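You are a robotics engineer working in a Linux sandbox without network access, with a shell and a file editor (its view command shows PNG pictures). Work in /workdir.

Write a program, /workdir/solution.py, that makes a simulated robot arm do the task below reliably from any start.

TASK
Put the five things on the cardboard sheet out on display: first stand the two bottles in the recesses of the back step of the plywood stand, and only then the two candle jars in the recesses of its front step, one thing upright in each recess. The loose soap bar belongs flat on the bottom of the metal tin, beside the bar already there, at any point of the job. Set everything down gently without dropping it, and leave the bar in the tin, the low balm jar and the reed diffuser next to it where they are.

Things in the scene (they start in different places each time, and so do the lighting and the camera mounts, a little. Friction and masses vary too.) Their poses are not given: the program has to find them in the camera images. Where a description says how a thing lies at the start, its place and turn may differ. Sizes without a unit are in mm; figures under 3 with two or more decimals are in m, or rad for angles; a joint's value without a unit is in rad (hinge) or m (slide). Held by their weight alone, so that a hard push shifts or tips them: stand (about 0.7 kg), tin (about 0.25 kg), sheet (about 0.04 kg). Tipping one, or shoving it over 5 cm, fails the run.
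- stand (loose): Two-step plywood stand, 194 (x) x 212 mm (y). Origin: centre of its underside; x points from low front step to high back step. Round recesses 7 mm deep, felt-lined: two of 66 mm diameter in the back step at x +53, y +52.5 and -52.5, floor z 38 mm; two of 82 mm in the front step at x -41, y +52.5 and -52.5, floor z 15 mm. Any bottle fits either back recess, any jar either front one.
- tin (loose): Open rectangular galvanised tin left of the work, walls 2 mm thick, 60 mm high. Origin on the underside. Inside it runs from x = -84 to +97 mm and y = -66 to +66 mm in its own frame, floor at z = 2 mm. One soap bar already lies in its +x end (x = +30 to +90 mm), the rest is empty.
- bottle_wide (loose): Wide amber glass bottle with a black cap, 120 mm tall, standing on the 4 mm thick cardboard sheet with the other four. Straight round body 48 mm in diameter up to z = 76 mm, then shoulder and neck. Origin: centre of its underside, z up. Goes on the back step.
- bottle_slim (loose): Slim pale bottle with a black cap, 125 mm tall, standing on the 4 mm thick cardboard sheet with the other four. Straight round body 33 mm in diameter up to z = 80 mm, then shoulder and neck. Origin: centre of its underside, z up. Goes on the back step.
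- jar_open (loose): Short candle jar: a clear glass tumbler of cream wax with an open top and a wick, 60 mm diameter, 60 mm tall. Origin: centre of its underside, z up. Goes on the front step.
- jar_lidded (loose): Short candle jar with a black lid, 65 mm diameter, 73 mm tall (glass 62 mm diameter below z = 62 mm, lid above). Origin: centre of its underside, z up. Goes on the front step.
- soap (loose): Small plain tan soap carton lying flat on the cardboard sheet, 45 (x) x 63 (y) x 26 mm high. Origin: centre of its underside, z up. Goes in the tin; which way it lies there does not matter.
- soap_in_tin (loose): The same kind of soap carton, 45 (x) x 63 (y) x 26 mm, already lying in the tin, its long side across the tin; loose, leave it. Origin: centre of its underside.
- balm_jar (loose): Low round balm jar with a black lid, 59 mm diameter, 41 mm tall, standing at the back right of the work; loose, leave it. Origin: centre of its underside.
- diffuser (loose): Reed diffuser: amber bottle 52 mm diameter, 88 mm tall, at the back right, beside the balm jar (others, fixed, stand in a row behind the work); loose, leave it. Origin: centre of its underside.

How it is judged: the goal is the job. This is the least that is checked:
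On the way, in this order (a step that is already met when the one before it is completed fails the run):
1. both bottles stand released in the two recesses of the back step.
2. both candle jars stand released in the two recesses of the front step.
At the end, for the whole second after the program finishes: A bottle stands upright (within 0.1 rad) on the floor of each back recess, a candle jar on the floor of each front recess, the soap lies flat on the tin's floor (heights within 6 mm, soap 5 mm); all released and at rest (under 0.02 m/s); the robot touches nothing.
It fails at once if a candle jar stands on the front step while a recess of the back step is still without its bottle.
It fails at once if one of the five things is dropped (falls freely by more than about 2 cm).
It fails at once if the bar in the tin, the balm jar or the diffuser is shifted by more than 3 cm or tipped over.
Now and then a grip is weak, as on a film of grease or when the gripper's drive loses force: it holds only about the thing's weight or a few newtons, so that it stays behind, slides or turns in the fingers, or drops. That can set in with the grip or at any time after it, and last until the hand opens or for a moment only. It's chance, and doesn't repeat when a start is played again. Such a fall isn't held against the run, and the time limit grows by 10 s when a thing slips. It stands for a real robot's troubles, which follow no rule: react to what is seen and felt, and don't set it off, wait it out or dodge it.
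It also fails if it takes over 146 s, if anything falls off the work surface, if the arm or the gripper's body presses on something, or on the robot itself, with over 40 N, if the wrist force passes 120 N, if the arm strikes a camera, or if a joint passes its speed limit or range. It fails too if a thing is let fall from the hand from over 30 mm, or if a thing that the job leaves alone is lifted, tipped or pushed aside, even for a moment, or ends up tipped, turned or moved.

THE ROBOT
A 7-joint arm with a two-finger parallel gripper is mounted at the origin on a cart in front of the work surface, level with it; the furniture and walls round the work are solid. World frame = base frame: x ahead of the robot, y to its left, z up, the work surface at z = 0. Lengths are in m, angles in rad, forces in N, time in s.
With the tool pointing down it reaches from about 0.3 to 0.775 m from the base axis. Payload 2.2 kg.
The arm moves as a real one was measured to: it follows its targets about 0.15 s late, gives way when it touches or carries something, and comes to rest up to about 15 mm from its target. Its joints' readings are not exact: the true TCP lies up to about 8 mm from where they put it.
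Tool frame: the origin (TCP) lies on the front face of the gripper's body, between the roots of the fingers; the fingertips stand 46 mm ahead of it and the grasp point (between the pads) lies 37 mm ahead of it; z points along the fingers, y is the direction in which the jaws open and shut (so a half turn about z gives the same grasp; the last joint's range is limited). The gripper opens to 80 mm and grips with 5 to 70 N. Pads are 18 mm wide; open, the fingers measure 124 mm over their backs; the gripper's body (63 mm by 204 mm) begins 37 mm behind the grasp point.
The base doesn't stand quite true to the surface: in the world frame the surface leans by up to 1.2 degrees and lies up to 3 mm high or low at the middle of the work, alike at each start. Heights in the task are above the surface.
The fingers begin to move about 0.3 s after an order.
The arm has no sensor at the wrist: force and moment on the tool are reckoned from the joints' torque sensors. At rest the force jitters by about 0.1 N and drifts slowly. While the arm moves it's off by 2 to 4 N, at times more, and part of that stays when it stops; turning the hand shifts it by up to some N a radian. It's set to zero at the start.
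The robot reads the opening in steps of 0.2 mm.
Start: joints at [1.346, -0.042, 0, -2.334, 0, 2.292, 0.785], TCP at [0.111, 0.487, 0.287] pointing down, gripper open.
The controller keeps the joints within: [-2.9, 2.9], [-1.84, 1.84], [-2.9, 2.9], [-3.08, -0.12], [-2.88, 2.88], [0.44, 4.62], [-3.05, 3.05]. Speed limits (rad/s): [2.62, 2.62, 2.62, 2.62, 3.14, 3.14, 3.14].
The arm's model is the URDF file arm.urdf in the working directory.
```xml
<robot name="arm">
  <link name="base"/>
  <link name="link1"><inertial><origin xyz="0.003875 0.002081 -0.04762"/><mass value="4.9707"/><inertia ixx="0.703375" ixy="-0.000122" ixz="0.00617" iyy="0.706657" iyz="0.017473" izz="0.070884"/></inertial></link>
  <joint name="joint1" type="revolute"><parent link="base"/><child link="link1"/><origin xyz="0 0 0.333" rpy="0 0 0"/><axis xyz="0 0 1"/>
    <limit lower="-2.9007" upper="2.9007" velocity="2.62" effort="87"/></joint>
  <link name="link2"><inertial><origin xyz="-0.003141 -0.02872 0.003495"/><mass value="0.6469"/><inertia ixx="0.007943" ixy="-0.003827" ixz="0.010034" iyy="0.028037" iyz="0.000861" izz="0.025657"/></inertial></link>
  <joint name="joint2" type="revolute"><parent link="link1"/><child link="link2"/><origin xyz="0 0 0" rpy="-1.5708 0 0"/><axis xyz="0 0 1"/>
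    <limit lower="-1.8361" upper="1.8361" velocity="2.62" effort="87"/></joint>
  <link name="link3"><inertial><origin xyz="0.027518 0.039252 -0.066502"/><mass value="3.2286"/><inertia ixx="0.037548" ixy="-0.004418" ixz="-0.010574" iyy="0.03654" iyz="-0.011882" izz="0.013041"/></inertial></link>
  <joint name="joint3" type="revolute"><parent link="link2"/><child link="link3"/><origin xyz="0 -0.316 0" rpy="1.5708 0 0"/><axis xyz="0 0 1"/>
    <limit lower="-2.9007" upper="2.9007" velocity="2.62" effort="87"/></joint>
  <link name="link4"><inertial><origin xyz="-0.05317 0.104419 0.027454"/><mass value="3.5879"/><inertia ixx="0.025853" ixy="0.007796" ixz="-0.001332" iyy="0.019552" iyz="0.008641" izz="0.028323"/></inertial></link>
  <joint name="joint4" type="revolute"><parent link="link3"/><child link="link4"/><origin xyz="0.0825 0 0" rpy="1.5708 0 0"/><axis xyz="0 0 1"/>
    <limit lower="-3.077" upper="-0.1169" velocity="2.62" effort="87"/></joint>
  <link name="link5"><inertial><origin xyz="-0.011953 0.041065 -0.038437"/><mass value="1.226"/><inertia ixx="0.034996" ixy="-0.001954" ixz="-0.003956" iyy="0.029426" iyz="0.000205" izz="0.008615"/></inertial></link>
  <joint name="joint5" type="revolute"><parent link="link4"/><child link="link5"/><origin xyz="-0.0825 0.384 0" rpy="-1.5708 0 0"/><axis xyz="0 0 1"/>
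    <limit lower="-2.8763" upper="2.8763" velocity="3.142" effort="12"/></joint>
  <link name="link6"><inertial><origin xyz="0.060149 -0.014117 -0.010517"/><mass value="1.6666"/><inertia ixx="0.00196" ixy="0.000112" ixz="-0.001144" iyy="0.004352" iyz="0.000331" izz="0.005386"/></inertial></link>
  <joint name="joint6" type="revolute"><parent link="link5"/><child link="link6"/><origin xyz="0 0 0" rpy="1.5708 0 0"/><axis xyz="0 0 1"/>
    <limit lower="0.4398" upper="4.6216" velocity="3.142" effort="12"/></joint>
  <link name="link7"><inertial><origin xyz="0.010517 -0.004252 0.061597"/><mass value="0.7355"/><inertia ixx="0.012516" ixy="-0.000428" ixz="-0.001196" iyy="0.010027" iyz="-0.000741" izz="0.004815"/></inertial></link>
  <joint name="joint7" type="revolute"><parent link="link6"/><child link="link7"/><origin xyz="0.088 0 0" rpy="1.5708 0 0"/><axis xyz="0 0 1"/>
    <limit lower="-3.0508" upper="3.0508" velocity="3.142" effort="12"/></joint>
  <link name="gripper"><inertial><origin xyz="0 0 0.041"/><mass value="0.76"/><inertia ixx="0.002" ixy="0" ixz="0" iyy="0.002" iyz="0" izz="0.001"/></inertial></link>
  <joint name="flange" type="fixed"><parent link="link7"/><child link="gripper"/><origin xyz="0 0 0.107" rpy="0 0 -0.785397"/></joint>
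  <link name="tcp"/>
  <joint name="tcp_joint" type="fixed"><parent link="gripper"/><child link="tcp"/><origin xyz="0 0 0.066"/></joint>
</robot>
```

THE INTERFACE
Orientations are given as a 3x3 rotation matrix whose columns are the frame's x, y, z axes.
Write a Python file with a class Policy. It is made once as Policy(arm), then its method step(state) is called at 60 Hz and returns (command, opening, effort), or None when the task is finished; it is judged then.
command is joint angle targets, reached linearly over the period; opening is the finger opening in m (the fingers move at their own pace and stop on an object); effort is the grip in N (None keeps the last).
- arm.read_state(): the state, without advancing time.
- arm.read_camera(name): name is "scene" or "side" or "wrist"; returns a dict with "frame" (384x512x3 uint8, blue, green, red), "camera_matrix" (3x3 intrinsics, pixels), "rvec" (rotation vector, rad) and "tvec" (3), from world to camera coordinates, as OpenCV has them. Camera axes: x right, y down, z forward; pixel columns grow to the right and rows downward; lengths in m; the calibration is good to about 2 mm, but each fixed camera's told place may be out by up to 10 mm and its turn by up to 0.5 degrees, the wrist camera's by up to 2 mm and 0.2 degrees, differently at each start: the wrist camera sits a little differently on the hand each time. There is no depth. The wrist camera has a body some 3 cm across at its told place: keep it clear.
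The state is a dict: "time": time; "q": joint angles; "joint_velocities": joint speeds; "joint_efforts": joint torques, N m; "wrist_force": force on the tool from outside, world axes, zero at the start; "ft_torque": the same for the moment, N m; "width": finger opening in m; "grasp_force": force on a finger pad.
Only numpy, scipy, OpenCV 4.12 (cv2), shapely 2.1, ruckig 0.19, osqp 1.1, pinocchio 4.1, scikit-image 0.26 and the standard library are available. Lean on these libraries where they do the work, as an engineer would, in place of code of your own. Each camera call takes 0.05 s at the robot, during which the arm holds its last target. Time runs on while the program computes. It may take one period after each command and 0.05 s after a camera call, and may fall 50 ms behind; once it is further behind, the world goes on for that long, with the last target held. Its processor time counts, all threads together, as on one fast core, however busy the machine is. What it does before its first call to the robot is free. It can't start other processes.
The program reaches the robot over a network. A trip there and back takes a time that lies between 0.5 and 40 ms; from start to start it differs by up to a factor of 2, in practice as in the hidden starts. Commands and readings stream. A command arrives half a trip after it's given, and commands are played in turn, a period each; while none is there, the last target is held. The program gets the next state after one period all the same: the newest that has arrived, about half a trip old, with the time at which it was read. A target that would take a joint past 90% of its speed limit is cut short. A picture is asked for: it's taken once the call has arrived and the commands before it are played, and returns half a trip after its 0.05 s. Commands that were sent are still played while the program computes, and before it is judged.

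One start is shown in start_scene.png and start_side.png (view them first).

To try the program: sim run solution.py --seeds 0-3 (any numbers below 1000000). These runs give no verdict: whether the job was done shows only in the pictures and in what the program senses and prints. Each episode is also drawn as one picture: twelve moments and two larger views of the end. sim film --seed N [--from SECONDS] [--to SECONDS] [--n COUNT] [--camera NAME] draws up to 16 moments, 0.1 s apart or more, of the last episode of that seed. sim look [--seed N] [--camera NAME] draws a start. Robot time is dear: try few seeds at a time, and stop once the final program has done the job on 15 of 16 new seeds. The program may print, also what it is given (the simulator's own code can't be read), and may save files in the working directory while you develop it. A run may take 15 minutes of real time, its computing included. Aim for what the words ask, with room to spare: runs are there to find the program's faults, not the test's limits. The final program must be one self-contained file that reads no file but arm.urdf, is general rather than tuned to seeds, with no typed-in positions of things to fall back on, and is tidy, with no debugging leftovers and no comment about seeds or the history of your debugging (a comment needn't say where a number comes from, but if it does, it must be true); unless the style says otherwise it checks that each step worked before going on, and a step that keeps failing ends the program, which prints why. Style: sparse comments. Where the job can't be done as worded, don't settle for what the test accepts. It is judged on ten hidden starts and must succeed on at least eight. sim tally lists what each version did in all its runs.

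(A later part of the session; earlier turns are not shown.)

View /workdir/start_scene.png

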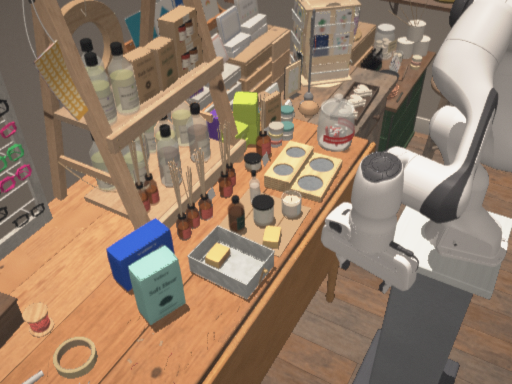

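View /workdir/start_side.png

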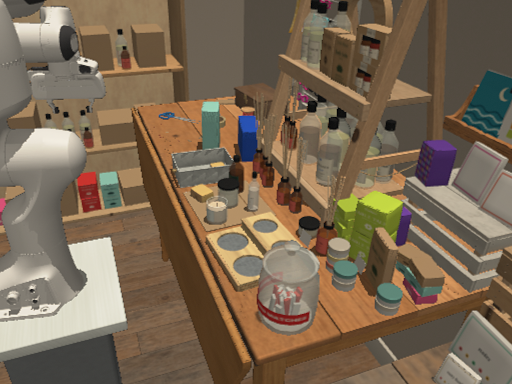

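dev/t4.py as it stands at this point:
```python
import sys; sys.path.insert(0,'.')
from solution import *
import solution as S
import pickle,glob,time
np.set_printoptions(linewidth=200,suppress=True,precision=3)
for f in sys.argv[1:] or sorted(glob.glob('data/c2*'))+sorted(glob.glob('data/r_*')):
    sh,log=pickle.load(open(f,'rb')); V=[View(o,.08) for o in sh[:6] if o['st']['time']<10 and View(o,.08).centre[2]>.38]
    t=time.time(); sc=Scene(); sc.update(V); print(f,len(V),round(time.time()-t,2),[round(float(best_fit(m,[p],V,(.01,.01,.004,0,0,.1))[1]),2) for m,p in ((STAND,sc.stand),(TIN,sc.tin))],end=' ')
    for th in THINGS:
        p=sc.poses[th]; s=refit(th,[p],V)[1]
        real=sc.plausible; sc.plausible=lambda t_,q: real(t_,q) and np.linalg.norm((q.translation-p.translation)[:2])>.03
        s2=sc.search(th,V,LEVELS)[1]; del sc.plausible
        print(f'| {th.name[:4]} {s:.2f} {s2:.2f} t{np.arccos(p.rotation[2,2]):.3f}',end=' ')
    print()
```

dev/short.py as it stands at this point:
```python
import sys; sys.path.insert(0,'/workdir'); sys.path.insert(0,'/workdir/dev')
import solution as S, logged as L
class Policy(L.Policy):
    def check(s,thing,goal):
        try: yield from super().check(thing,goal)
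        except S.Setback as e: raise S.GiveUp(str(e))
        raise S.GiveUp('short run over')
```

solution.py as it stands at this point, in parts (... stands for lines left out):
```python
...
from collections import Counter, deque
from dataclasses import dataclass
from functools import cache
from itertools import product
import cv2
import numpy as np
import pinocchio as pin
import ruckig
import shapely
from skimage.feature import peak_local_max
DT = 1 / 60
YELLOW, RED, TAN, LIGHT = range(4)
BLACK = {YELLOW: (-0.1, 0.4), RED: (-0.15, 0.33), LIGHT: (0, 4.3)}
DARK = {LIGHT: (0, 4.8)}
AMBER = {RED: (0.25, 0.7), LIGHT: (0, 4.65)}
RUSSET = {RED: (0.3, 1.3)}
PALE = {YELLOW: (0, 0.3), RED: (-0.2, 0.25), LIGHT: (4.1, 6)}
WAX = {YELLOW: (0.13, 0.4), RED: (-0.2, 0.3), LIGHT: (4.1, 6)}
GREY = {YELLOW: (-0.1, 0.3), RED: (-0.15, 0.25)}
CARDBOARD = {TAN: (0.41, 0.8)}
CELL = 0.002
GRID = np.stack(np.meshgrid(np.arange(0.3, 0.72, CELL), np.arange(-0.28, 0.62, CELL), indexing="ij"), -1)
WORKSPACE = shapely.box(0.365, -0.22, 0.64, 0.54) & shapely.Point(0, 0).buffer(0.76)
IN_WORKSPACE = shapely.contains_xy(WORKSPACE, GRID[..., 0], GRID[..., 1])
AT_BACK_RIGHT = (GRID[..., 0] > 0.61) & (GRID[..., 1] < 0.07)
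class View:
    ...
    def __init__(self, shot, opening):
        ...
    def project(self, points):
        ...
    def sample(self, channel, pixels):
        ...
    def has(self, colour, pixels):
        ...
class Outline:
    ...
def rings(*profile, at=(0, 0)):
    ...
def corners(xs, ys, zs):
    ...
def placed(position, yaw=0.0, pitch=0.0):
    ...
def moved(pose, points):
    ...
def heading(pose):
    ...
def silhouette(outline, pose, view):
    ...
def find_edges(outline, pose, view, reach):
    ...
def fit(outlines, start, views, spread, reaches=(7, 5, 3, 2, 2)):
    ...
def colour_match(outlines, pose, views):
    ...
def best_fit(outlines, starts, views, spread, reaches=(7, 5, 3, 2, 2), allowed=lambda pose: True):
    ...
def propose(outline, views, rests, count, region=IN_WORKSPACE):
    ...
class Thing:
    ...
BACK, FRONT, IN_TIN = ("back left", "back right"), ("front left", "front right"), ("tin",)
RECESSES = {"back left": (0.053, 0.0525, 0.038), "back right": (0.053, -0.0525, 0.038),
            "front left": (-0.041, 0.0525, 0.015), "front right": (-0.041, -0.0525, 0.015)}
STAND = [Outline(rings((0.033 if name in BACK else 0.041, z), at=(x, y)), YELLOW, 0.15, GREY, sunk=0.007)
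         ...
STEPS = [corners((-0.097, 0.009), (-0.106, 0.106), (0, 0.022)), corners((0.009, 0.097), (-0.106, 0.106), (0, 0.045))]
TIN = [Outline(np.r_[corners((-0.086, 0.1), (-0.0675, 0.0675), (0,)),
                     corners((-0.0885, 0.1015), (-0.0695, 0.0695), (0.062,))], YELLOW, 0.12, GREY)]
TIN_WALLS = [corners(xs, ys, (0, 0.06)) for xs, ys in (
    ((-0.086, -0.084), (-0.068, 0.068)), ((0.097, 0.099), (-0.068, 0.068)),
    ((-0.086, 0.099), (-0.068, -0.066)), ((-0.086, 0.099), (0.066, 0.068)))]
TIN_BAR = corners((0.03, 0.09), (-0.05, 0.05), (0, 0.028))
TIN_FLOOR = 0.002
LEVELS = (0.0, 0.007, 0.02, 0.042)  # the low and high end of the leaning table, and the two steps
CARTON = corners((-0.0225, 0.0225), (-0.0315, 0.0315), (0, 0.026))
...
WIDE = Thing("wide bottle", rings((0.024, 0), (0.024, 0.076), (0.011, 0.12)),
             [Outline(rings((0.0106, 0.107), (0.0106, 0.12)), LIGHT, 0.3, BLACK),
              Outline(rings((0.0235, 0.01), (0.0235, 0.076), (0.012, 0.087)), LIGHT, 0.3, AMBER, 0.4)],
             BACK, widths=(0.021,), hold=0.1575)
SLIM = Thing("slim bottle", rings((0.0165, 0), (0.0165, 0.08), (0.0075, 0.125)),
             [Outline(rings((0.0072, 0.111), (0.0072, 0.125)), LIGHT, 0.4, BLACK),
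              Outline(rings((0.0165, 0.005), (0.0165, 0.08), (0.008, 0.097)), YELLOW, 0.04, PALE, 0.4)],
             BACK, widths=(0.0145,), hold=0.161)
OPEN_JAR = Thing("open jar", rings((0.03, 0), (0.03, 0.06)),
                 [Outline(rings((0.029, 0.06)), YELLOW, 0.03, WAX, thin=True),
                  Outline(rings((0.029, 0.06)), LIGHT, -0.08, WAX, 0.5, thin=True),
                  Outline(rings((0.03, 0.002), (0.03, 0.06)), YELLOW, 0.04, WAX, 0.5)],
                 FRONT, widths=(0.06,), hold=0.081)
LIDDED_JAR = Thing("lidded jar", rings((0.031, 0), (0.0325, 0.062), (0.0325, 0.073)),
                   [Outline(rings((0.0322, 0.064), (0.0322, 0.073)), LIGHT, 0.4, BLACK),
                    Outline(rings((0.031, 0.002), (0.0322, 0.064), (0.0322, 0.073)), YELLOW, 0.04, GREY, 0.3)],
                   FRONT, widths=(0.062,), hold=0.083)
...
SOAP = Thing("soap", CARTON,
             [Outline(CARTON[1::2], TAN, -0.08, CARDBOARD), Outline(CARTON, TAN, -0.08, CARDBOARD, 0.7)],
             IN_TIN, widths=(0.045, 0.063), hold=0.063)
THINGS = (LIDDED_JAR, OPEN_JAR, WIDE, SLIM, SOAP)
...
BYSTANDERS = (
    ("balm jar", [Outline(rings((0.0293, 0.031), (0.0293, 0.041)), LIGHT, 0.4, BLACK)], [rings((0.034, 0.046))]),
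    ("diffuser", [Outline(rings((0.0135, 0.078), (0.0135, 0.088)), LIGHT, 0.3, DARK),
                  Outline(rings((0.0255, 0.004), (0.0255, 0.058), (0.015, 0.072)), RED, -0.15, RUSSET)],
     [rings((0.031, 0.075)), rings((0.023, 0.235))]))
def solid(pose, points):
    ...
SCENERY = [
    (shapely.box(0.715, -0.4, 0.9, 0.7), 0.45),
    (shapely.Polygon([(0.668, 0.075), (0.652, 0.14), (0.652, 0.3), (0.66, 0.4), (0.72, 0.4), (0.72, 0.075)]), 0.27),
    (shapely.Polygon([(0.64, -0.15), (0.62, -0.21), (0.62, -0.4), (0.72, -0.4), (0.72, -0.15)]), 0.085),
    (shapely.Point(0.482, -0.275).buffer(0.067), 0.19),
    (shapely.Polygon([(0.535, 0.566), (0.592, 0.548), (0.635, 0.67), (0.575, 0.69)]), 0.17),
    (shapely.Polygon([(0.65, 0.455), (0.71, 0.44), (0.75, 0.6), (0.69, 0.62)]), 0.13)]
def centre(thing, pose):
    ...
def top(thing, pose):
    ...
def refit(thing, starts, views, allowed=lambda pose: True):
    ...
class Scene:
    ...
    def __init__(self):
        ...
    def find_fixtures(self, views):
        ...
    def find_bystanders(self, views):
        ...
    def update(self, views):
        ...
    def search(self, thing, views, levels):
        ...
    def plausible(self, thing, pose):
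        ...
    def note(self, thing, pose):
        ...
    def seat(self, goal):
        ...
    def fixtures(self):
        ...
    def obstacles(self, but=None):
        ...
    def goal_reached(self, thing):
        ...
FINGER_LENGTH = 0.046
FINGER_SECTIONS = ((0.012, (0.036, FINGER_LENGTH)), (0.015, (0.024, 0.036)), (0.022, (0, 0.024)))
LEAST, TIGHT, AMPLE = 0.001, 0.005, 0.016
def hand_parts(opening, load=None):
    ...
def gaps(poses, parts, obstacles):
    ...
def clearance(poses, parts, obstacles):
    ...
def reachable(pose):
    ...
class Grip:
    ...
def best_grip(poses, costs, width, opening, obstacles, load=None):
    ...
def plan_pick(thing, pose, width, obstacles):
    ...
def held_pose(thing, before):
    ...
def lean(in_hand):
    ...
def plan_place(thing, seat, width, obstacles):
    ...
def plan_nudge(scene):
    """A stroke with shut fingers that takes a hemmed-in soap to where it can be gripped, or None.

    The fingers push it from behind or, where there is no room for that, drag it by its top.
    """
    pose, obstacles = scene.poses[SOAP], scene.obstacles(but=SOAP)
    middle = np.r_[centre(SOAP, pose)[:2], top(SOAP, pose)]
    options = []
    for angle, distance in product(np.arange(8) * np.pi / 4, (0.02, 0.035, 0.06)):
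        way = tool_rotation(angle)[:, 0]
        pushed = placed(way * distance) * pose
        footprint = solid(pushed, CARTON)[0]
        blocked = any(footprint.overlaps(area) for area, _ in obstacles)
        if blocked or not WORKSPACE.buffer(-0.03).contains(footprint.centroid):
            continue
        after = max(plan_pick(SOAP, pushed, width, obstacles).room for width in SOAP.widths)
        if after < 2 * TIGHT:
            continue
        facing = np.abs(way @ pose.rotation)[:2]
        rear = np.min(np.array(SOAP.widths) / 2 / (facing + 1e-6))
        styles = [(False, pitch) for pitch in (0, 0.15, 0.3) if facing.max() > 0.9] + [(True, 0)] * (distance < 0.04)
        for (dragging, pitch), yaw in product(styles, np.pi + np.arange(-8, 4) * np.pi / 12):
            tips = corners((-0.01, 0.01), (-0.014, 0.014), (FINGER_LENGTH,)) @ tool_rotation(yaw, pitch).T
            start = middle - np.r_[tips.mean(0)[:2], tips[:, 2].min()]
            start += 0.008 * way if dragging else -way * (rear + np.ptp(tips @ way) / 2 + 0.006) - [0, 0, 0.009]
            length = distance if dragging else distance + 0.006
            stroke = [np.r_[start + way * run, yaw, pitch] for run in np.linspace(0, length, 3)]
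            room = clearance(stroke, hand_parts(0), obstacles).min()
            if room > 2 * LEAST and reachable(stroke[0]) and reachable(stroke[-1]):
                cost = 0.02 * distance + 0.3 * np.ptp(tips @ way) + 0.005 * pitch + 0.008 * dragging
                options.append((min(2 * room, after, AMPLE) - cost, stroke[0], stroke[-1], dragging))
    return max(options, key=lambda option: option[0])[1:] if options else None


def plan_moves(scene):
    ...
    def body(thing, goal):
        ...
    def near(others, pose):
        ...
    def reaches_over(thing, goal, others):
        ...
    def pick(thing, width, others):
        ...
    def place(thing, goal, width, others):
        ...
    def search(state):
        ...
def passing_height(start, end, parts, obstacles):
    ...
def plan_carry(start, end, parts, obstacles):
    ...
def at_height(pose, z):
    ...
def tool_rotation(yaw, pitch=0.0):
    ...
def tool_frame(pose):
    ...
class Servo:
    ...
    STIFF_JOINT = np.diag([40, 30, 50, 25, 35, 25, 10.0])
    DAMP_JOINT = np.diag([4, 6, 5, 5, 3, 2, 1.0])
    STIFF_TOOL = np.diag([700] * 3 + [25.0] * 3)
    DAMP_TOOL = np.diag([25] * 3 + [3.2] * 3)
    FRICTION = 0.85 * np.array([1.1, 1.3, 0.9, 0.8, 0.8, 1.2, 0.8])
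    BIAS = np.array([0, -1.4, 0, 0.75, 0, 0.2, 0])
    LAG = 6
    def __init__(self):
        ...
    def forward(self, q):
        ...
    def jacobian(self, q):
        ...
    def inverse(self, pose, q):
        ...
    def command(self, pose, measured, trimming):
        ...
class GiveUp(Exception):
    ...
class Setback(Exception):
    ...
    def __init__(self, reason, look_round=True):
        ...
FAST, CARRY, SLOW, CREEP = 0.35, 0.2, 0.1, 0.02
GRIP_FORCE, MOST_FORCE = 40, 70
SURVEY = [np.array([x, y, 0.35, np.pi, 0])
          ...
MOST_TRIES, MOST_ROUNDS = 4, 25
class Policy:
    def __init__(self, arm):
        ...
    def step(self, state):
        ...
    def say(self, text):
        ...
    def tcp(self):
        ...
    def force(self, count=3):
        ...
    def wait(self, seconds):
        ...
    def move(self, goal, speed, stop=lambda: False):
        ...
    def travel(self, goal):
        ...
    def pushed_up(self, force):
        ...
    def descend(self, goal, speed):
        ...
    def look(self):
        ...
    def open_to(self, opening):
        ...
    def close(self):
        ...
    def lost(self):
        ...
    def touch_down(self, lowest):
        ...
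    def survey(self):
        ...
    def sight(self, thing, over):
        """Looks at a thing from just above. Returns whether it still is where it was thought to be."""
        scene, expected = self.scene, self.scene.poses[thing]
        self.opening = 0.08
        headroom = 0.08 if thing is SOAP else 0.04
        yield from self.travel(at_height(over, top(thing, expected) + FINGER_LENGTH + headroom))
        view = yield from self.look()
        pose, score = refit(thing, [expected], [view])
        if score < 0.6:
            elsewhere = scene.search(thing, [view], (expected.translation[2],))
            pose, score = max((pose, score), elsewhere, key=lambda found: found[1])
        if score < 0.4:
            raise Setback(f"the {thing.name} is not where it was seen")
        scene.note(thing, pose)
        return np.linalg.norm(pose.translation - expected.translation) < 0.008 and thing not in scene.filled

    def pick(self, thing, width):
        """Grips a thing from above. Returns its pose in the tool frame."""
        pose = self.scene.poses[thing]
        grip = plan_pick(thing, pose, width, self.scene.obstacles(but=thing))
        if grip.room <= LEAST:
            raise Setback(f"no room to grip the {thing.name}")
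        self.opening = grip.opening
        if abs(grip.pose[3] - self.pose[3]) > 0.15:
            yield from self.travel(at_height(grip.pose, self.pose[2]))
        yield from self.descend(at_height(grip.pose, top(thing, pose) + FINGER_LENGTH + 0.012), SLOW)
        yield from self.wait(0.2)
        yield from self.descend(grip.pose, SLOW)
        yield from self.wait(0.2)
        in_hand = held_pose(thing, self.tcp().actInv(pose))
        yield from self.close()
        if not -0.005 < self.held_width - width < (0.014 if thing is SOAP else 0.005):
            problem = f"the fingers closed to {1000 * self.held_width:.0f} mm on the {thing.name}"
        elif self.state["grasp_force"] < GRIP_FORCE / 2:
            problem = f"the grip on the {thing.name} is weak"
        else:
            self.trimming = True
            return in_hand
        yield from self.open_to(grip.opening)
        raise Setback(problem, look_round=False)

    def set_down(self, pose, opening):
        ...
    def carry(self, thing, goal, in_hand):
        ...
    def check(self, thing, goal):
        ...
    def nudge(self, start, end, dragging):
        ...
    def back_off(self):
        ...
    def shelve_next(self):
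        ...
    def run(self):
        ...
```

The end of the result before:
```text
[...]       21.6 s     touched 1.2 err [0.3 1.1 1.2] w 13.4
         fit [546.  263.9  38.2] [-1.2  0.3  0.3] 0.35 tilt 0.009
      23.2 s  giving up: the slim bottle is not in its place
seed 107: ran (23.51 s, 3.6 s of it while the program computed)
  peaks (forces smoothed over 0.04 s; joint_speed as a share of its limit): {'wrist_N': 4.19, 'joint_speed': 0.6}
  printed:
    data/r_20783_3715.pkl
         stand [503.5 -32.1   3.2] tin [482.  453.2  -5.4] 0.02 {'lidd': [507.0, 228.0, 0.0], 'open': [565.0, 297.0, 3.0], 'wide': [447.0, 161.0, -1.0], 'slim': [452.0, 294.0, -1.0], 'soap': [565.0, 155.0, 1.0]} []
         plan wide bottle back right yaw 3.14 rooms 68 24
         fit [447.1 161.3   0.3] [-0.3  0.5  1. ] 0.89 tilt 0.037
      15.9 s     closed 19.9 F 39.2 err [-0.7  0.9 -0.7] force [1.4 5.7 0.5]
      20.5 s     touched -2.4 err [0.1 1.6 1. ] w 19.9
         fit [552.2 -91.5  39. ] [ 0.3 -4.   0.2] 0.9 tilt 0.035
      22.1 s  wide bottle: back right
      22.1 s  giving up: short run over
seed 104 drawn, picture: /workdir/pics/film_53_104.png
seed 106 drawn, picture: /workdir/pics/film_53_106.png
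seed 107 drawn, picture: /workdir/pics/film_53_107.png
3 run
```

```bash
cd /workdir && cat > dev/t12.py <<'E'
import sys; sys.path.insert(0,'.')
from solution import *
import pickle
np.set_printoptions(linewidth=200,suppress=True,precision=3)
sh,log=pickle.load(open('data/r_20783_3716.pkl','rb')); o=sh[-1]; V=View(o,o['st']['width'])
st=placed([.5472,.2636,.0379])
p,s=fit(SLIM.outlines,st,[V],(0.01,0.01,0.0015,0.03,0.03,0),(10,7,5,3,2,2)); print(p.translation,s,colour_match(SLIM.outlines,p,[V]))
im=cv2.resize(o['frame'],None,fx=4,fy=4,interpolation=cv2.INTER_CUBIC)
for ol in SLIM.outlines:
    b=V.project(silhouette(ol,p,V)[0]); ins=b.mean(0)+np.array([.3,.55,.75])[:,None,None]*(b-b.mean(0))
    print(colour_match([ol],p,[V]),[np.nanpercentile(V.sample(c,ins),[10,50,90]) for c in (YELLOW,RED,LIGHT)], find_edges(ol,p,V,2)[3].mean())
    for u in b: cv2.circle(im,tuple((u*4+1.5).astype(int).tolist()),1,(0,255,0),-1)
cv2.imwrite('/tmp/z.png',im[500:1300,500:1400])
E
python3 dev/t12.py
```

View /tmp/z.png

```text
[0.546 0.263 0.038] 0.6498118129771555 0.5254629629629631
0.3356481481481482 [array([0.234, 0.25 , 0.262]), array([0.209, 0.237, 0.265]), array([4.24 , 4.372, 4.419])] 0.8264068
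1.0 [array([0.132, 0.14 , 0.172]), array([0.068, 0.095, 0.124]), array([4.831, 5.006, 5.064])] 0.37281394
```

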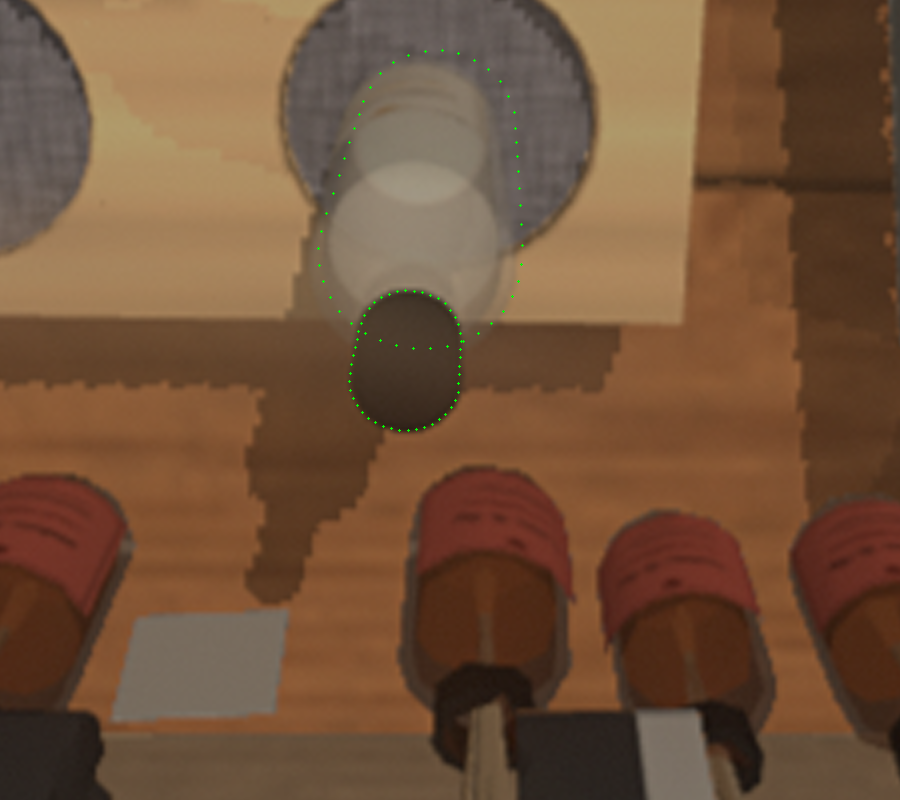

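```bash
cd /workdir && cat > dev/t13.py <<'E'
import sys; sys.path.insert(0,'.')
from solution import *
import pickle,glob
from multiprocessing import Pool
np.set_printoptions(linewidth=200,suppress=True,precision=2)
def one(f):
    sh,log=pickle.load(open(f,'rb'))
    if len(sh)<6: return []
    V=[View(o,.08) for o in sh[:6]]; sc=Scene(); sc.update(V); out=[]
    for th in THINGS:
        for k,ol in enumerate(th.outlines[:2]):
            for v in V+[View(o,o['st']['width']) for o in sh[6:7]]:
                b=v.project(silhouette(ol,sc.poses[th],v)[0]); ins=b.mean(0)+np.array([.3,.55,.75])[:,None,None]*(b-b.mean(0))
                x=np.array([v.sample(c,ins) for c in range(4)])
                if np.isfinite(x).all(): out.append((th.name,k,*np.median(x,(1,2)),colour_match([ol],sc.poses[th],[v])))
    return out
if __name__=='__main__':
    with Pool(4) as p: R=sum(p.map(one,sorted(glob.glob('data/r_*'))[6:]),[])
    for th in THINGS:
        for k in (0,1):
            A=np.array([r[2:] for r in R if r[:2]==(th.name,k)])
            print(th.name,k,len(A),*[np.percentile(A[:,i],[0,3,50,97,100]) for i in range(4)],np.percentile(A[:,4],[0,3,10]))
E
OMP_NUM_THREADS=1 python3 dev/t13.py
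```

```text
lidded jar 0 93 [0.06 0.06 0.09 0.21 0.27] [0.02 0.03 0.07 0.21 0.24] [0.06 0.06 0.09 0.21 0.27] [2.84 3.02 3.49 3.79 4.1 ] [1. 1. 1.]
lidded jar 1 95 [0.06 0.06 0.09 0.2  0.27] [0.03 0.03 0.07 0.2  0.23] [0.06 0.06 0.09 0.2  0.27] [2.85 3.02 3.5  3.78 4.16] [1. 1. 1.]
open jar 0 87 [0.15 0.21 0.25 0.29 0.29] [-0.02 -0.01  0.16  0.2   0.21] [0.15 0.21 0.25 0.29 0.29] [4.6  4.75 5.18 5.4  5.45] [1. 1. 1.]
open jar 1 87 [0.15 0.21 0.25 0.29 0.29] [-0.02 -0.01  0.16  0.2   0.21] [0.15 0.21 0.25 0.29 0.29] [4.6  4.75 5.18 5.4  5.45] [1. 1. 1.]
wide bottle 0 93 [0.04 0.04 0.08 0.25 0.28] [0.02 0.03 0.06 0.23 0.27] [0.04 0.04 0.08 0.25 0.28] [2.79 2.88 3.42 3.9  3.98] [1. 1. 1.]
wide bottle 1 102 [0.29 0.34 0.4  0.44 0.44] [0.31 0.35 0.43 0.49 0.5 ] [0.12 0.12 0.19 0.28 0.29] [3.77 3.92 4.15 4.35 4.46] [0.91 0.95 1.  ]
slim bottle 0 93 [0.04 0.04 0.07 0.26 0.33] [0.02 0.03 0.05 0.26 0.31] [0.04 0.04 0.07 0.26 0.32] [2.65 2.73 3.21 3.98 4.01] [1. 1. 1.]
slim bottle 1 103 [0.06 0.07 0.16 0.21 0.22] [0.03 0.05 0.09 0.14 0.15] [0.06 0.07 0.16 0.21 0.22] [4.37 4.49 4.92 5.28 5.38] [0.93 0.94 1.  ]
soap 0 101 [0.48 0.49 0.53 0.57 0.58] [-0.01  0.    0.21  0.27  0.28] [0.48 0.49 0.53 0.57 0.58] [4.6  4.65 5.25 5.43 5.53] [1. 1. 1.]
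soap 1 102 [0.48 0.49 0.53 0.57 0.58] [-0.01  0.01  0.22  0.27  0.27] [0.48 0.49 0.53 0.57 0.58] [4.6  4.62 5.24 5.42 5.53] [1. 1. 1.]
```

```bash
cd /workdir && sed -i 's/^BLACK = .*/BLACK = {YELLOW: (-0.1, 0.42), RED: (-0.15, 0.36), LIGHT: (0, 4.7)}  # a glint can make it quite light/' solution.py && grep -n "^BLACK" solution.py && python3 dev/t12.py | head -1 && ls data/r_* | tail -25 | OMP_NUM_THREADS=1 xargs -P4 -n7 python3 dev/t4.py 2>&1 | cut -c1-170; python3 - <<'E'
import sys; sys.path.insert(0,'/workdir')
import os; os.chdir('/workdir')
from solution import *
import pickle,glob
for f in sorted(glob.glob('data/r_*'))[-22:]:
    sh,log=pickle.load(open(f,'rb')); V=[View(o,.08) for o in sh[:6]]; out=[]
    for name,ol,parts in BYSTANDERS:
        st=propose(ol[0],V,[placed([0,0,.004])],6,AT_BACK_RIGHT)
        r=sorted([best_fit(ol,[s],V,(.01,.01,.003,0,0,0),(10,7,5,3,2,2)) for s in st],key=lambda x:-x[1]); p=r[0][0]
        out.append(f"{p.translation.round(3)} {r[0][1]:.2f} {max([s for q,s in r if np.linalg.norm(q.translation-p.translation)>.01],default=0):.2f}")
    print(*out)
E
```

```text
21:BLACK = {YELLOW: (-0.1, 0.42), RED: (-0.15, 0.36), LIGHT: (0, 4.7)}  # a glint can make it quite light
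[0.546 0.263 0.038] 0.6498118129771555 1.0
data/r_19635_3305.pkl 6 5.02 [0.8, 0.84] | lidd 0.78 0.44 t0.013 | open 0.78 0.26 t0.011 | wide 0.77 0.19 t0.032 | slim 0.71 0.33 t0.046 | soap 0.66 0.14 t0.026 
data/r_20783_3713.pkl 6 6.12 [0.82, 0.78] | lidd 0.81 0.35 t0.014 | open 0.78 0.26 t0.012 | wide 0.74 0.20 t0.036 | slim 0.82 0.20 t0.035 | soap 0.67 0.16 t0.008 
data/r_20783_3715.pkl 6 4.81 [0.83, 0.89] | lidd 0.82 0.38 t0.016 | open 0.86 0.28 t0.020 | wide 0.77 0.17 t0.033 | slim 0.70 0.35 t0.023 | soap 0.69 0.29 t0.019 
data/r_20783_3716.pkl 6 5.45 [0.76, 0.83] | lidd 0.84 0.26 t0.026 | open 0.83 0.27 t0.011 | wide 0.86 0.20 t0.037 | slim 0.91 0.19 t0.042 | soap 0.73 0.06 t0.016 
data/r_17800_2758.pkl 6 4.62 [0.81, 0.82] | lidd 0.82 0.19 t0.017 | open 0.78 0.26 t0.018 | wide 0.70 0.26 t0.022 | slim 0.81 0.31 t0.042 | soap 0.68 0.16 t0.023 
data/r_17800_2761.pkl 6 4.42 [0.82, 0.85] | lidd 0.86 0.33 t0.022 | open 0.78 0.27 t0.011 | wide 0.68 0.17 t0.031 | slim 0.76 0.31 t0.041 | soap 0.70 0.14 t0.021 
data/r_18112_2876.pkl 6 4.41 [0.72, 0.83] | lidd 0.82 0.21 t0.020 | open 0.82 0.28 t0.009 | wide 0.87 0.27 t0.037 | slim 0.78 0.25 t0.036 | soap 0.78 0.19 t0.021 
data/r_18112_2877.pkl 6 4.57 [0.81, 0.86] | lidd 0.80 0.39 t0.017 | open 0.78 0.30 t0.011 | wide 0.80 0.17 t0.032 | slim 0.74 0.24 t0.041 | soap 0.72 0.31 t0.023 
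data/r_18112_2882.pkl 6 5.33 [0.7, 0.84] | lidd 0.92 0.21 t0.019 | open 0.83 0.34 t0.015 | wide 0.84 0.18 t0.034 | slim 0.84 0.26 t0.049 | soap 0.81 0.23 t0.015 
data/r_18113_2881.pkl 6 4.18 [0.74, 0.83] | lidd 0.91 0.24 t0.012 | open 0.87 0.28 t0.017 | wide 0.85 0.25 t0.033 | slim 0.87 0.27 t0.053 | soap 0.67 0.17 t0.015 
data/r_19635_3304.pkl 6 3.35 [0.8, 0.84] | lidd 0.91 0.29 t0.005 | open 0.90 0.27 t0.024 | wide 0.87 0.23 t0.030 | slim 0.91 0.39 t0.040 | soap 0.84 0.18 t0.020 
data/r_15685_2097.pkl 6 4.73 [0.78, 0.85] | lidd 0.81 0.20 t0.017 | open 0.72 0.26 t0.010 | wide 0.69 0.25 t0.026 | slim 0.74 0.25 t0.045 | soap 0.66 0.14 t0.020 
data/r_16251_2289.pkl 6 4.44 [0.82, 0.86] | lidd 0.82 0.40 t0.011 | open 0.86 0.26 t0.023 | wide 0.83 0.18 t0.037 | slim 0.75 0.30 t0.031 | soap 0.73 0.11 t0.008 
data/r_16251_2293.pkl 6 5.01 [0.79, 0.79] | lidd 0.71 0.41 t0.004 | open 0.74 0.28 t0.011 | wide 0.70 0.19 t0.040 | slim 0.76 0.29 t0.033 | soap 0.64 0.09 t0.020 
data/r_16252_2287.pkl 6 5.52 [0.79, 0.87] | lidd 0.85 0.24 t0.016 | open 0.89 0.26 t0.016 | wide 0.86 0.20 t0.014 | slim 0.80 0.20 t0.039 | soap 0.78 0.31 t0.018 
data/r_16252_2291.pkl 6 5.46 [0.75, 0.88] | lidd 0.94 0.19 t0.018 | open 0.88 0.25 t0.021 | wide 0.87 0.16 t0.018 | slim 0.87 0.28 t0.041 | soap 0.70 0.13 t0.009 
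data/r_16372_2323.pkl 6 5.67 [0.78, 0.85] | lidd 0.81 0.20 t0.017 | open 0.72 0.26 t0.010 | wide 0.69 0.25 t0.026 | slim 0.74 0.25 t0.045 | soap 0.66 0.14 t0.020 
data/r_16924_2496.pkl 6 4.13 [0.8, 0.89] | lidd 0.88 0.31 t0.018 | open 0.94 0.30 t0.015 | wide 0.90 0.16 t0.037 | slim 0.81 0.34 t0.035 | soap 0.81 0.25 t0.020 
data/r_16924_2497.pkl 6 5.62 [0.82, 0.87] | lidd 0.79 0.17 t0.017 | open 0.72 0.41 t0.013 | wide 0.76 0.19 t0.035 | slim 0.70 0.29 t0.037 | soap 0.64 0.31 t0.006 
data/r_16925_2494.pkl 6 4.91 [0.79, 0.87] | lidd 0.93 0.30 t0.021 | open 0.88 0.26 t0.008 | wide 0.85 0.22 t0.035 | slim 0.89 0.26 t0.041 | soap 0.77 0.11 t0.011 
data/r_16925_2495.pkl 6 4.99 [0.81, 0.82] | lidd 0.82 0.19 t0.017 | open 0.78 0.26 t0.018 | wide 0.70 0.26 t0.022 | slim 0.81 0.31 t0.042 | soap 0.68 0.16 t0.023 
data/r_17029_2541.pkl 6 5.72 [0.79, 0.77] | lidd 0.90 0.23 t0.006 | open 0.86 0.17 t0.025 | wide 0.91 0.26 t0.033 | slim 0.79 0.23 t0.032 | soap 0.79 0.26 t0.023 
data/r_17030_2544.pkl 6 5.15 [0.82, 0.85] | lidd 0.86 0.33 t0.022 | open 0.78 0.27 t0.011 | wide 0.68 0.17 t0.031 | slim 0.76 0.31 t0.041 | soap 0.70 0.14 t0.021 
data/r_17043_2558.pkl 6 5.81 [0.81, 0.79] | lidd 0.73 0.31 t0.017 | open 0.79 0.23 t0.022 | wide 0.63 0.17 t0.034 | slim 0.77 0.25 t0.036 | soap 0.62 0.12 t0.016 
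data/r_17132_2568.pkl 6 5.25 [0.79, 0.88] | lidd 0.95 0.24 t0.022 | open 0.92 0.29 t0.014 | wide 0.88 0.25 t0.030 | slim 0.91 0.27 t0.050 | soap 0.78 0.10 t0.004 
[0.664 0.003 0.004] 0.90 0.34 [ 0.674 -0.101  0.008] 0.70 0.21
[0.665 0.014 0.004] 0.90 0.39 [ 0.666 -0.101  0.008] 0.61 0.20
[ 0.669 -0.017  0.003] 0.88 0.38 [ 0.668 -0.098  0.006] 0.70 0.19
[0.67  0.005 0.002] 0.90 0.37 [ 0.682 -0.1    0.007] 0.69 0.25
[0.669 0.007 0.005] 0.87 0.09 [ 0.678 -0.098  0.009] 0.70 0.19
[ 0.669 -0.019  0.005] 0.91 0.24 [ 0.677 -0.104  0.007] 0.68 0.21
[ 0.664 -0.03   0.004] 0.89 0.42 [ 0.681 -0.102  0.007] 0.69 0.22
[ 0.67  -0.023  0.003] 0.91 0.41 [ 0.681 -0.105  0.007] 0.64 0.25
[ 0.674 -0.032  0.005] 0.90 0.21 [ 0.68  -0.109  0.008] 0.76 0.23
[0.66  0.014 0.004] 0.87 0.40 [ 0.649 -0.074  0.006] 0.64 0.20
[ 0.663 -0.017  0.003] 0.89 0.40 [ 0.667 -0.104  0.007] 0.68 0.28
[ 0.664 -0.03   0.004] 0.89 0.42 [ 0.681 -0.102  0.007] 0.69 0.22
[ 0.674 -0.032  0.005] 0.90 0.21 [ 0.68  -0.109  0.008] 0.76 0.23
[ 0.668 -0.017  0.004] 0.85 0.39 [ 0.666 -0.094  0.008] 0.64 0.19
[0.667 0.019 0.002] 0.89 0.32 [ 0.669 -0.081  0.007] 0.60 0.19
[0.672 0.007 0.004] 0.87 0.42 [ 0.686 -0.11   0.008] 0.71 0.23
[0.665 0.015 0.003] 0.86 0.32 [ 0.667 -0.088  0.007] 0.63 0.20
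[0.665 0.001 0.002] 0.91 0.38 [ 0.684 -0.097  0.005] 0.73 0.20
[ 0.665 -0.017  0.005] 0.87 0.39 [ 0.686 -0.105  0.007] 0.71 0.22
[ 0.663 -0.018  0.004] 0.91 0.36 [ 0.686 -0.106  0.007] 0.71 0.19
[ 0.67  -0.007  0.003] 0.91 0.29 [ 0.662 -0.102  0.005] 0.73 0.18
[0.673 0.025 0.004] 0.90 0.20 [ 0.684 -0.11   0.008] 0.56 0.18
```

```bash
cd /workdir && python3 - <<'E'
s=open('solution.py').read()
s=s.replace("LIGHT: (0, 4.7)}  # a glint","LIGHT: (0, 4.6)}  # a glint")
a=s.index("        headroom = 0.08 if thing is SOAP"); b=s.index("    def pick(self, thing, width):")
s=s[:a]+'''        lowest = top(thing, expected) + FINGER_LENGTH + (0.08 if thing is SOAP else 0.04)
        for height in (lowest, lowest + 0.06):
            yield from self.travel(at_height(over, height))
            view = yield from self.look()
            pose, score = refit(thing, [expected], [view])
            if score < 0.6:
                elsewhere = scene.search(thing, [view], (expected.translation[2],))
                pose, score = max((pose, score), elsewhere, key=lambda found: found[1])
            if score > 0.45:
                scene.note(thing, pose)
                return np.linalg.norm(pose.translation - expected.translation) < 0.008 and thing not in scene.filled
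        raise Setback(f"the {thing.name} is not where it was seen")

'''+s[b:]
open('solution.py','w').write(s)
E
cat > dev/nud.py <<'E'
import sys; sys.path.insert(0,'/workdir'); sys.path.insert(0,'/workdir/dev')
import solution as S, logged as L, pickle
class Policy(L.Policy):
    def nudge(s,a,b,d):
        p=s.scene.poses[S.SOAP]; print('   stroke',a[:3]*1000,b[:3]*1000,round(a[3],2),a[4],'soap',p.translation*1000,round(S.heading(p),2))
        sc=s.scene; pickle.dump((sc.stand,sc.tin,sc.bystanders,{t.name:p for t,p in sc.poses.items()},{t.name:g for t,g in sc.filled.items()}),open(f'/workdir/data/n_{int(s.state["time"])}.pkl','wb'))
        yield from super().nudge(a,b,d)
    def pick(s,th,w):
        if th is S.SOAP: raise S.GiveUp('short run over')
        return (yield from super().pick(th,w))
E
sim run dev/nud.py --seeds 102 2>&1 | tail -50
```

```text
seed 102: ran (63.97 s, 6.61 s of it while the program computed)
  peaks (forces smoothed over 0.04 s; joint_speed as a share of its limit): {'wrist_N': 5.72, 'joint_speed': 0.6}
  printed:
    data/r_21044_3876.pkl
         stand [506.4 -71.1   2.6] tin [498.5 382.5  -5.4] 0.07 {'lidd': [435.0, 119.0, -1.0], 'open': [441.0, 249.0, -0.0], 'wide': [502.0, 178.0, -1.0], 'slim': [560.0, 242.0, 1.0], 'soap': [559.0, 116.0, 0.0]} []
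         plan wide bottle back right yaw 3.14 rooms 36 24
         fit [501.2 177.2  -0.4] [-1. -1.  1.] 0.89 tilt 0.045
      16.3 s     closed 20.2 F 37.7 err [-0.3  0.6 -0.4] force [ 0.5 -0.4  0.7]
      21.0 s     touched -2.3 err [0.1 2.  1. ] w 20.2
         fit [ 557.  -128.1   40.3] [ 0.2 -3.8  1.9] 0.9 tilt 0.044
      22.7 s  wide bottle: back right
         plan slim bottle back left yaw 3.14 rooms 40 24
         fit [559.  242.1   1. ] [-1.5  0.4  0.2] 0.92 tilt 0.05
      27.7 s     closed 13.5 F 39.3 err [ 0.  -0.1 -0.4] force [ 0.  -0.1  2.8]
      32.3 s     touched -2.4 err [0.1 1.6 1. ] w 13.5
         fit [562.  -19.9  38.1] [-0.5  0.1 -0.2] 0.78 tilt 0.018
      34.0 s  slim bottle: back left
         plan open jar front right yaw 4.19 rooms 29 14
         fit [441.1 249.3   0.9] [ 0.2 -0.1  0.9] 0.63 tilt 0.018
      39.4 s     closed 58.7 F 39.9 err [-0.1  0.8 -0.7] force [ 0.9 -0.7 -0.2]
      45.0 s     touched 1.4 err [0.3 0.9 1.1] w 58.2
         fit [ 461.7 -118.5   19.4] [-2.9  2.4 -0.4] 0.73 tilt 0.012
      46.7 s  open jar: front right
         plan soap tin yaw 3.13 rooms 18 8
         fit [562.1 115.9   1.2] [3.6 0.3 0.8] 0.41 tilt 0.032
         fit [561.2 102.5   1.8] search 0.83 tilt 0.017
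         plan soap tin yaw 3.11 rooms 5 8
         fit [561.3 101.    2.4] [ 0.1 -1.6  0.6] 0.85 tilt 0.022
      52.4 s  dragging the soap into the open
       stroke [555.3 106.7  75.1] [530.6 131.5  75.1] 2.62 0.0 soap [561.3 101.    2.4] -0.03
      58.7 s     touched 4.5 err [-0.2 -0.1  1. ] w 0.5
         plan soap tin yaw 3.12 rooms 25 8
         fit [539.2 123.9   2. ] [ 0.2  0.6 -0.4] 0.81 tilt 0.023
      62.5 s  giving up: short run over
seed 102 drawn, picture: /workdir/pics/film_54_102.png
1 run
```

```bash
cd /workdir && cat > dev/t14.py <<'E'
import sys; sys.path.insert(0,'.')
from solution import *
import pickle,glob
np.set_printoptions(linewidth=200,suppress=True,precision=0)
sc=Scene(); sc.stand,sc.tin,sc.bystanders,P,Fd=pickle.load(open(sorted(glob.glob('data/n_*'))[-1],'rb'))
N={t.name:t for t in THINGS}; sc.poses={N[k]:v for k,v in P.items()}; sc.filled={N[k]:v for k,v in Fd.items()}
p0=sc.poses[SOAP]
for dx in (0,.004):
  for dy in (.001,-.002,-.006):
    sc.poses[SOAP]=placed([dx,dy,0])*p0; a,b,d=plan_nudge(sc); q=placed((b-a)[:3])*sc.poses[SOAP]
    print(dx,dy,'drag' if d else 'push',(b-a)[:2]*1000,'after',round(1000*max(plan_pick(SOAP,q,w,sc.obstacles(SOAP)).room for w in SOAP.widths)))
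E
python3 dev/t14.py; sed -i 's/0.005 \* pitch + 0.008 \* dragging/0.005 * pitch + 0.002 * dragging/' solution.py; echo; python3 dev/t14.py
```

```text
0 0.001 drag [-25.  25.] after 25
0 -0.002 drag [-25.  25.] after 22
0 -0.006 drag [25. 25.] after 17
0.004 0.001 drag [-25.  25.] after 25
0.004 -0.002 drag [-25.  25.] after 22
0.004 -0.006 drag [-25.  25.] after 18

0 0.001 drag [-25.  25.] after 25
0 -0.002 drag [-25.  25.] after 22
0 -0.006 drag [25. 25.] after 17
0.004 0.001 drag [-25.  25.] after 25
0.004 -0.002 drag [-25.  25.] after 22
0.004 -0.006 drag [-25.  25.] after 18
```

```bash
cd /workdir && python3 - <<'E'
s=open('solution.py').read()
a='''0.005 * pitch + 0.002 * dragging
'''
assert s.count(a)==1
s=s.replace(a,a+'''                cost += 0.004 * way[0]  # rather toward the robot than toward the row behind the work
''')
open('solution.py','w').write(s)
E
python3 dev/t14.py; OMP_NUM_THREADS=1 python3 dev/t7.py 2>&1 | tail -28; awk 'length>120' solution.py; grep -n '#' solution.py
```

```text
0 0.001 drag [-25.  25.] after 25
0 -0.002 drag [-25.  25.] after 22
0 -0.006 drag [-25.  25.] after 18
0.004 0.001 drag [-25.  25.] after 25
0.004 -0.002 drag [-25.  25.] after 22
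0.004 -0.006 drag [-25.  25.] after 18
33 1 nudge (array([0.562, 0.291, 0.075, 3.665, 0.   ]), array([0.562, 0.256, 0.075, 3.665, 0.   ]), True) 1.16
109 4 nudge (array([0.581, 0.148, 0.075, 3.665, 0.   ]), array([0.556, 0.173, 0.075, 3.665, 0.   ]), True) 1.47
197 2 nudge (array([0.559, 0.331, 0.075, 3.665, 0.   ]), array([0.535, 0.306, 0.075, 3.665, 0.   ]), True) 1.68
79 1 nudge (array([0.565, 0.307, 0.075, 3.403, 0.   ]), array([0.54 , 0.282, 0.075, 3.403, 0.   ]), True) 1.59
79 1 nudge (array([0.588, 0.29 , 0.066, 3.142, 0.   ]), array([0.562, 0.29 , 0.066, 3.142, 0.   ]), False) 4.0
87 1 nudge (array([0.564, 0.293, 0.075, 3.142, 0.   ]), array([0.564, 0.273, 0.075, 3.142, 0.   ]), True) 1.75
77 2 nudge (array([0.582, 0.303, 0.075, 3.142, 0.   ]), array([0.582, 0.268, 0.075, 3.142, 0.   ]), True) 1.16
139 3 nudge (array([0.585, 0.287, 0.075, 3.403, 0.   ]), array([0.56 , 0.262, 0.075, 3.403, 0.   ]), True) 1.55
53 3 nudge (array([0.577, 0.31 , 0.075, 3.142, 0.   ]), array([0.577, 0.275, 0.075, 3.142, 0.   ]), True) 1.39
189 3 nudge (array([0.55 , 0.305, 0.075, 2.618, 0.   ]), array([0.515, 0.305, 0.075, 2.618, 0.   ]), True) 0.88
lidded jar [ 5.  14.  16.  33.  57.1] [12. 13. 16. 18. 19.] [31.  32.  32.  38.  85.4]
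open jar [ 0.    6.96 14.   27.   60.  ] [10. 13. 15. 16. 20.] [31. 32. 32. 38. 94.]
wide bottle [ 16.    19.98  28.    42.   115.  ] [22. 23. 24. 24. 24.] [54. 55. 55. 61. 90.]
slim bottle [  9.    19.92  29.    40.   126.  ] [22. 24. 24. 24. 24.] [54. 55. 55. 61. 90.]
soap [ 0.  5.  9. 26. 67.] [ 6.  8.  8. 15. 15.] [ 67.    67.98  71.    77.   110.  ]
[13 31 18 87 51] 3.0178727746009826
31 [(4, ('open jar', 0, 15, 39, [0.56, 0.31, 0.08, 3.14, 0.0], 0.06))]
54 [(1, ('soap', 3, 9, 137, [0.57, -0.13, 0.07, 3.06, 0.0], 0.063))]
71 [(1, ('soap', 5, 8, 79, [0.57, 0.28, 0.07, 3.1, 0.0], 0.063))]
77 [(4, ('soap', 5, 8, 71, [0.59, 0.28, 0.07, 2.85, 0.0], 0.063))]
117 [(2, ('lidded jar', 5, 14, 92, [0.57, 0.31, 0.09, 2.62, 0.0], 0.062))]
147 [(3, ('open jar', 3, 17, 38, [0.57, 0.31, 0.1, 3.67, 0.0], 0.06))]
155 [(0, ('soap', 1, 8, 79, [0.55, 0.15, 0.07, 3.0, 0.0], 0.063))]
163 [(4, ('open jar', 5, 16, 39, [0.57, 0.32, 0.1, 3.67, 0.0], 0.06))]
184 [(4, ('soap', 0, 8, 137, [0.57, -0.16, 0.07, 2.85, 0.0], 0.063))]
191 [(2, ('open jar', 2, 20, 90, [0.56, 0.33, 0.08, 3.8, 0.0], 0.06))]
17:# ---------------------------------------------------------------- vision
19:# Image channels: log(green / blue), log(red / green), yellow that is not red, log brightness.
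21:BLACK = {YELLOW: (-0.1, 0.42), RED: (-0.15, 0.36), LIGHT: (0, 4.6)}  # a glint can make it quite light
208:# ---------------------------------------------------------------- the things
216:    widths: tuple  # across which it can be gripped
217:    hold: float    # height of the TCP above its underside when gripped
233:LEVELS = (0.0, 0.007, 0.02, 0.042)  # the low and high end of the leaning table, and the two steps
236:# The bottles are too tall for the fingers to reach the body from above, so they are held by the cap.
254:# The soap is held by its top 9 mm only, so that the gripper's body stays above the tin's rim.
260:# To be left alone: name, outlines, and the parts to keep clear of, with a margin.
274:# Footprints and heights of the fixed scenery behind the work and at both ends of it.
294:    if thing is SOAP:  # its printed side has the sheet's colour, which offers false edges
393:# ---------------------------------------------------------------- planning
531:                cost += 0.004 * way[0]  # rather toward the robot than toward the row behind the work
577:                    if thing is SOAP:  # it can creep over the sheet, so the later it goes, the more room it needs
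613:# ---------------------------------------------------------------- the arm
677:# ---------------------------------------------------------------- the job
```

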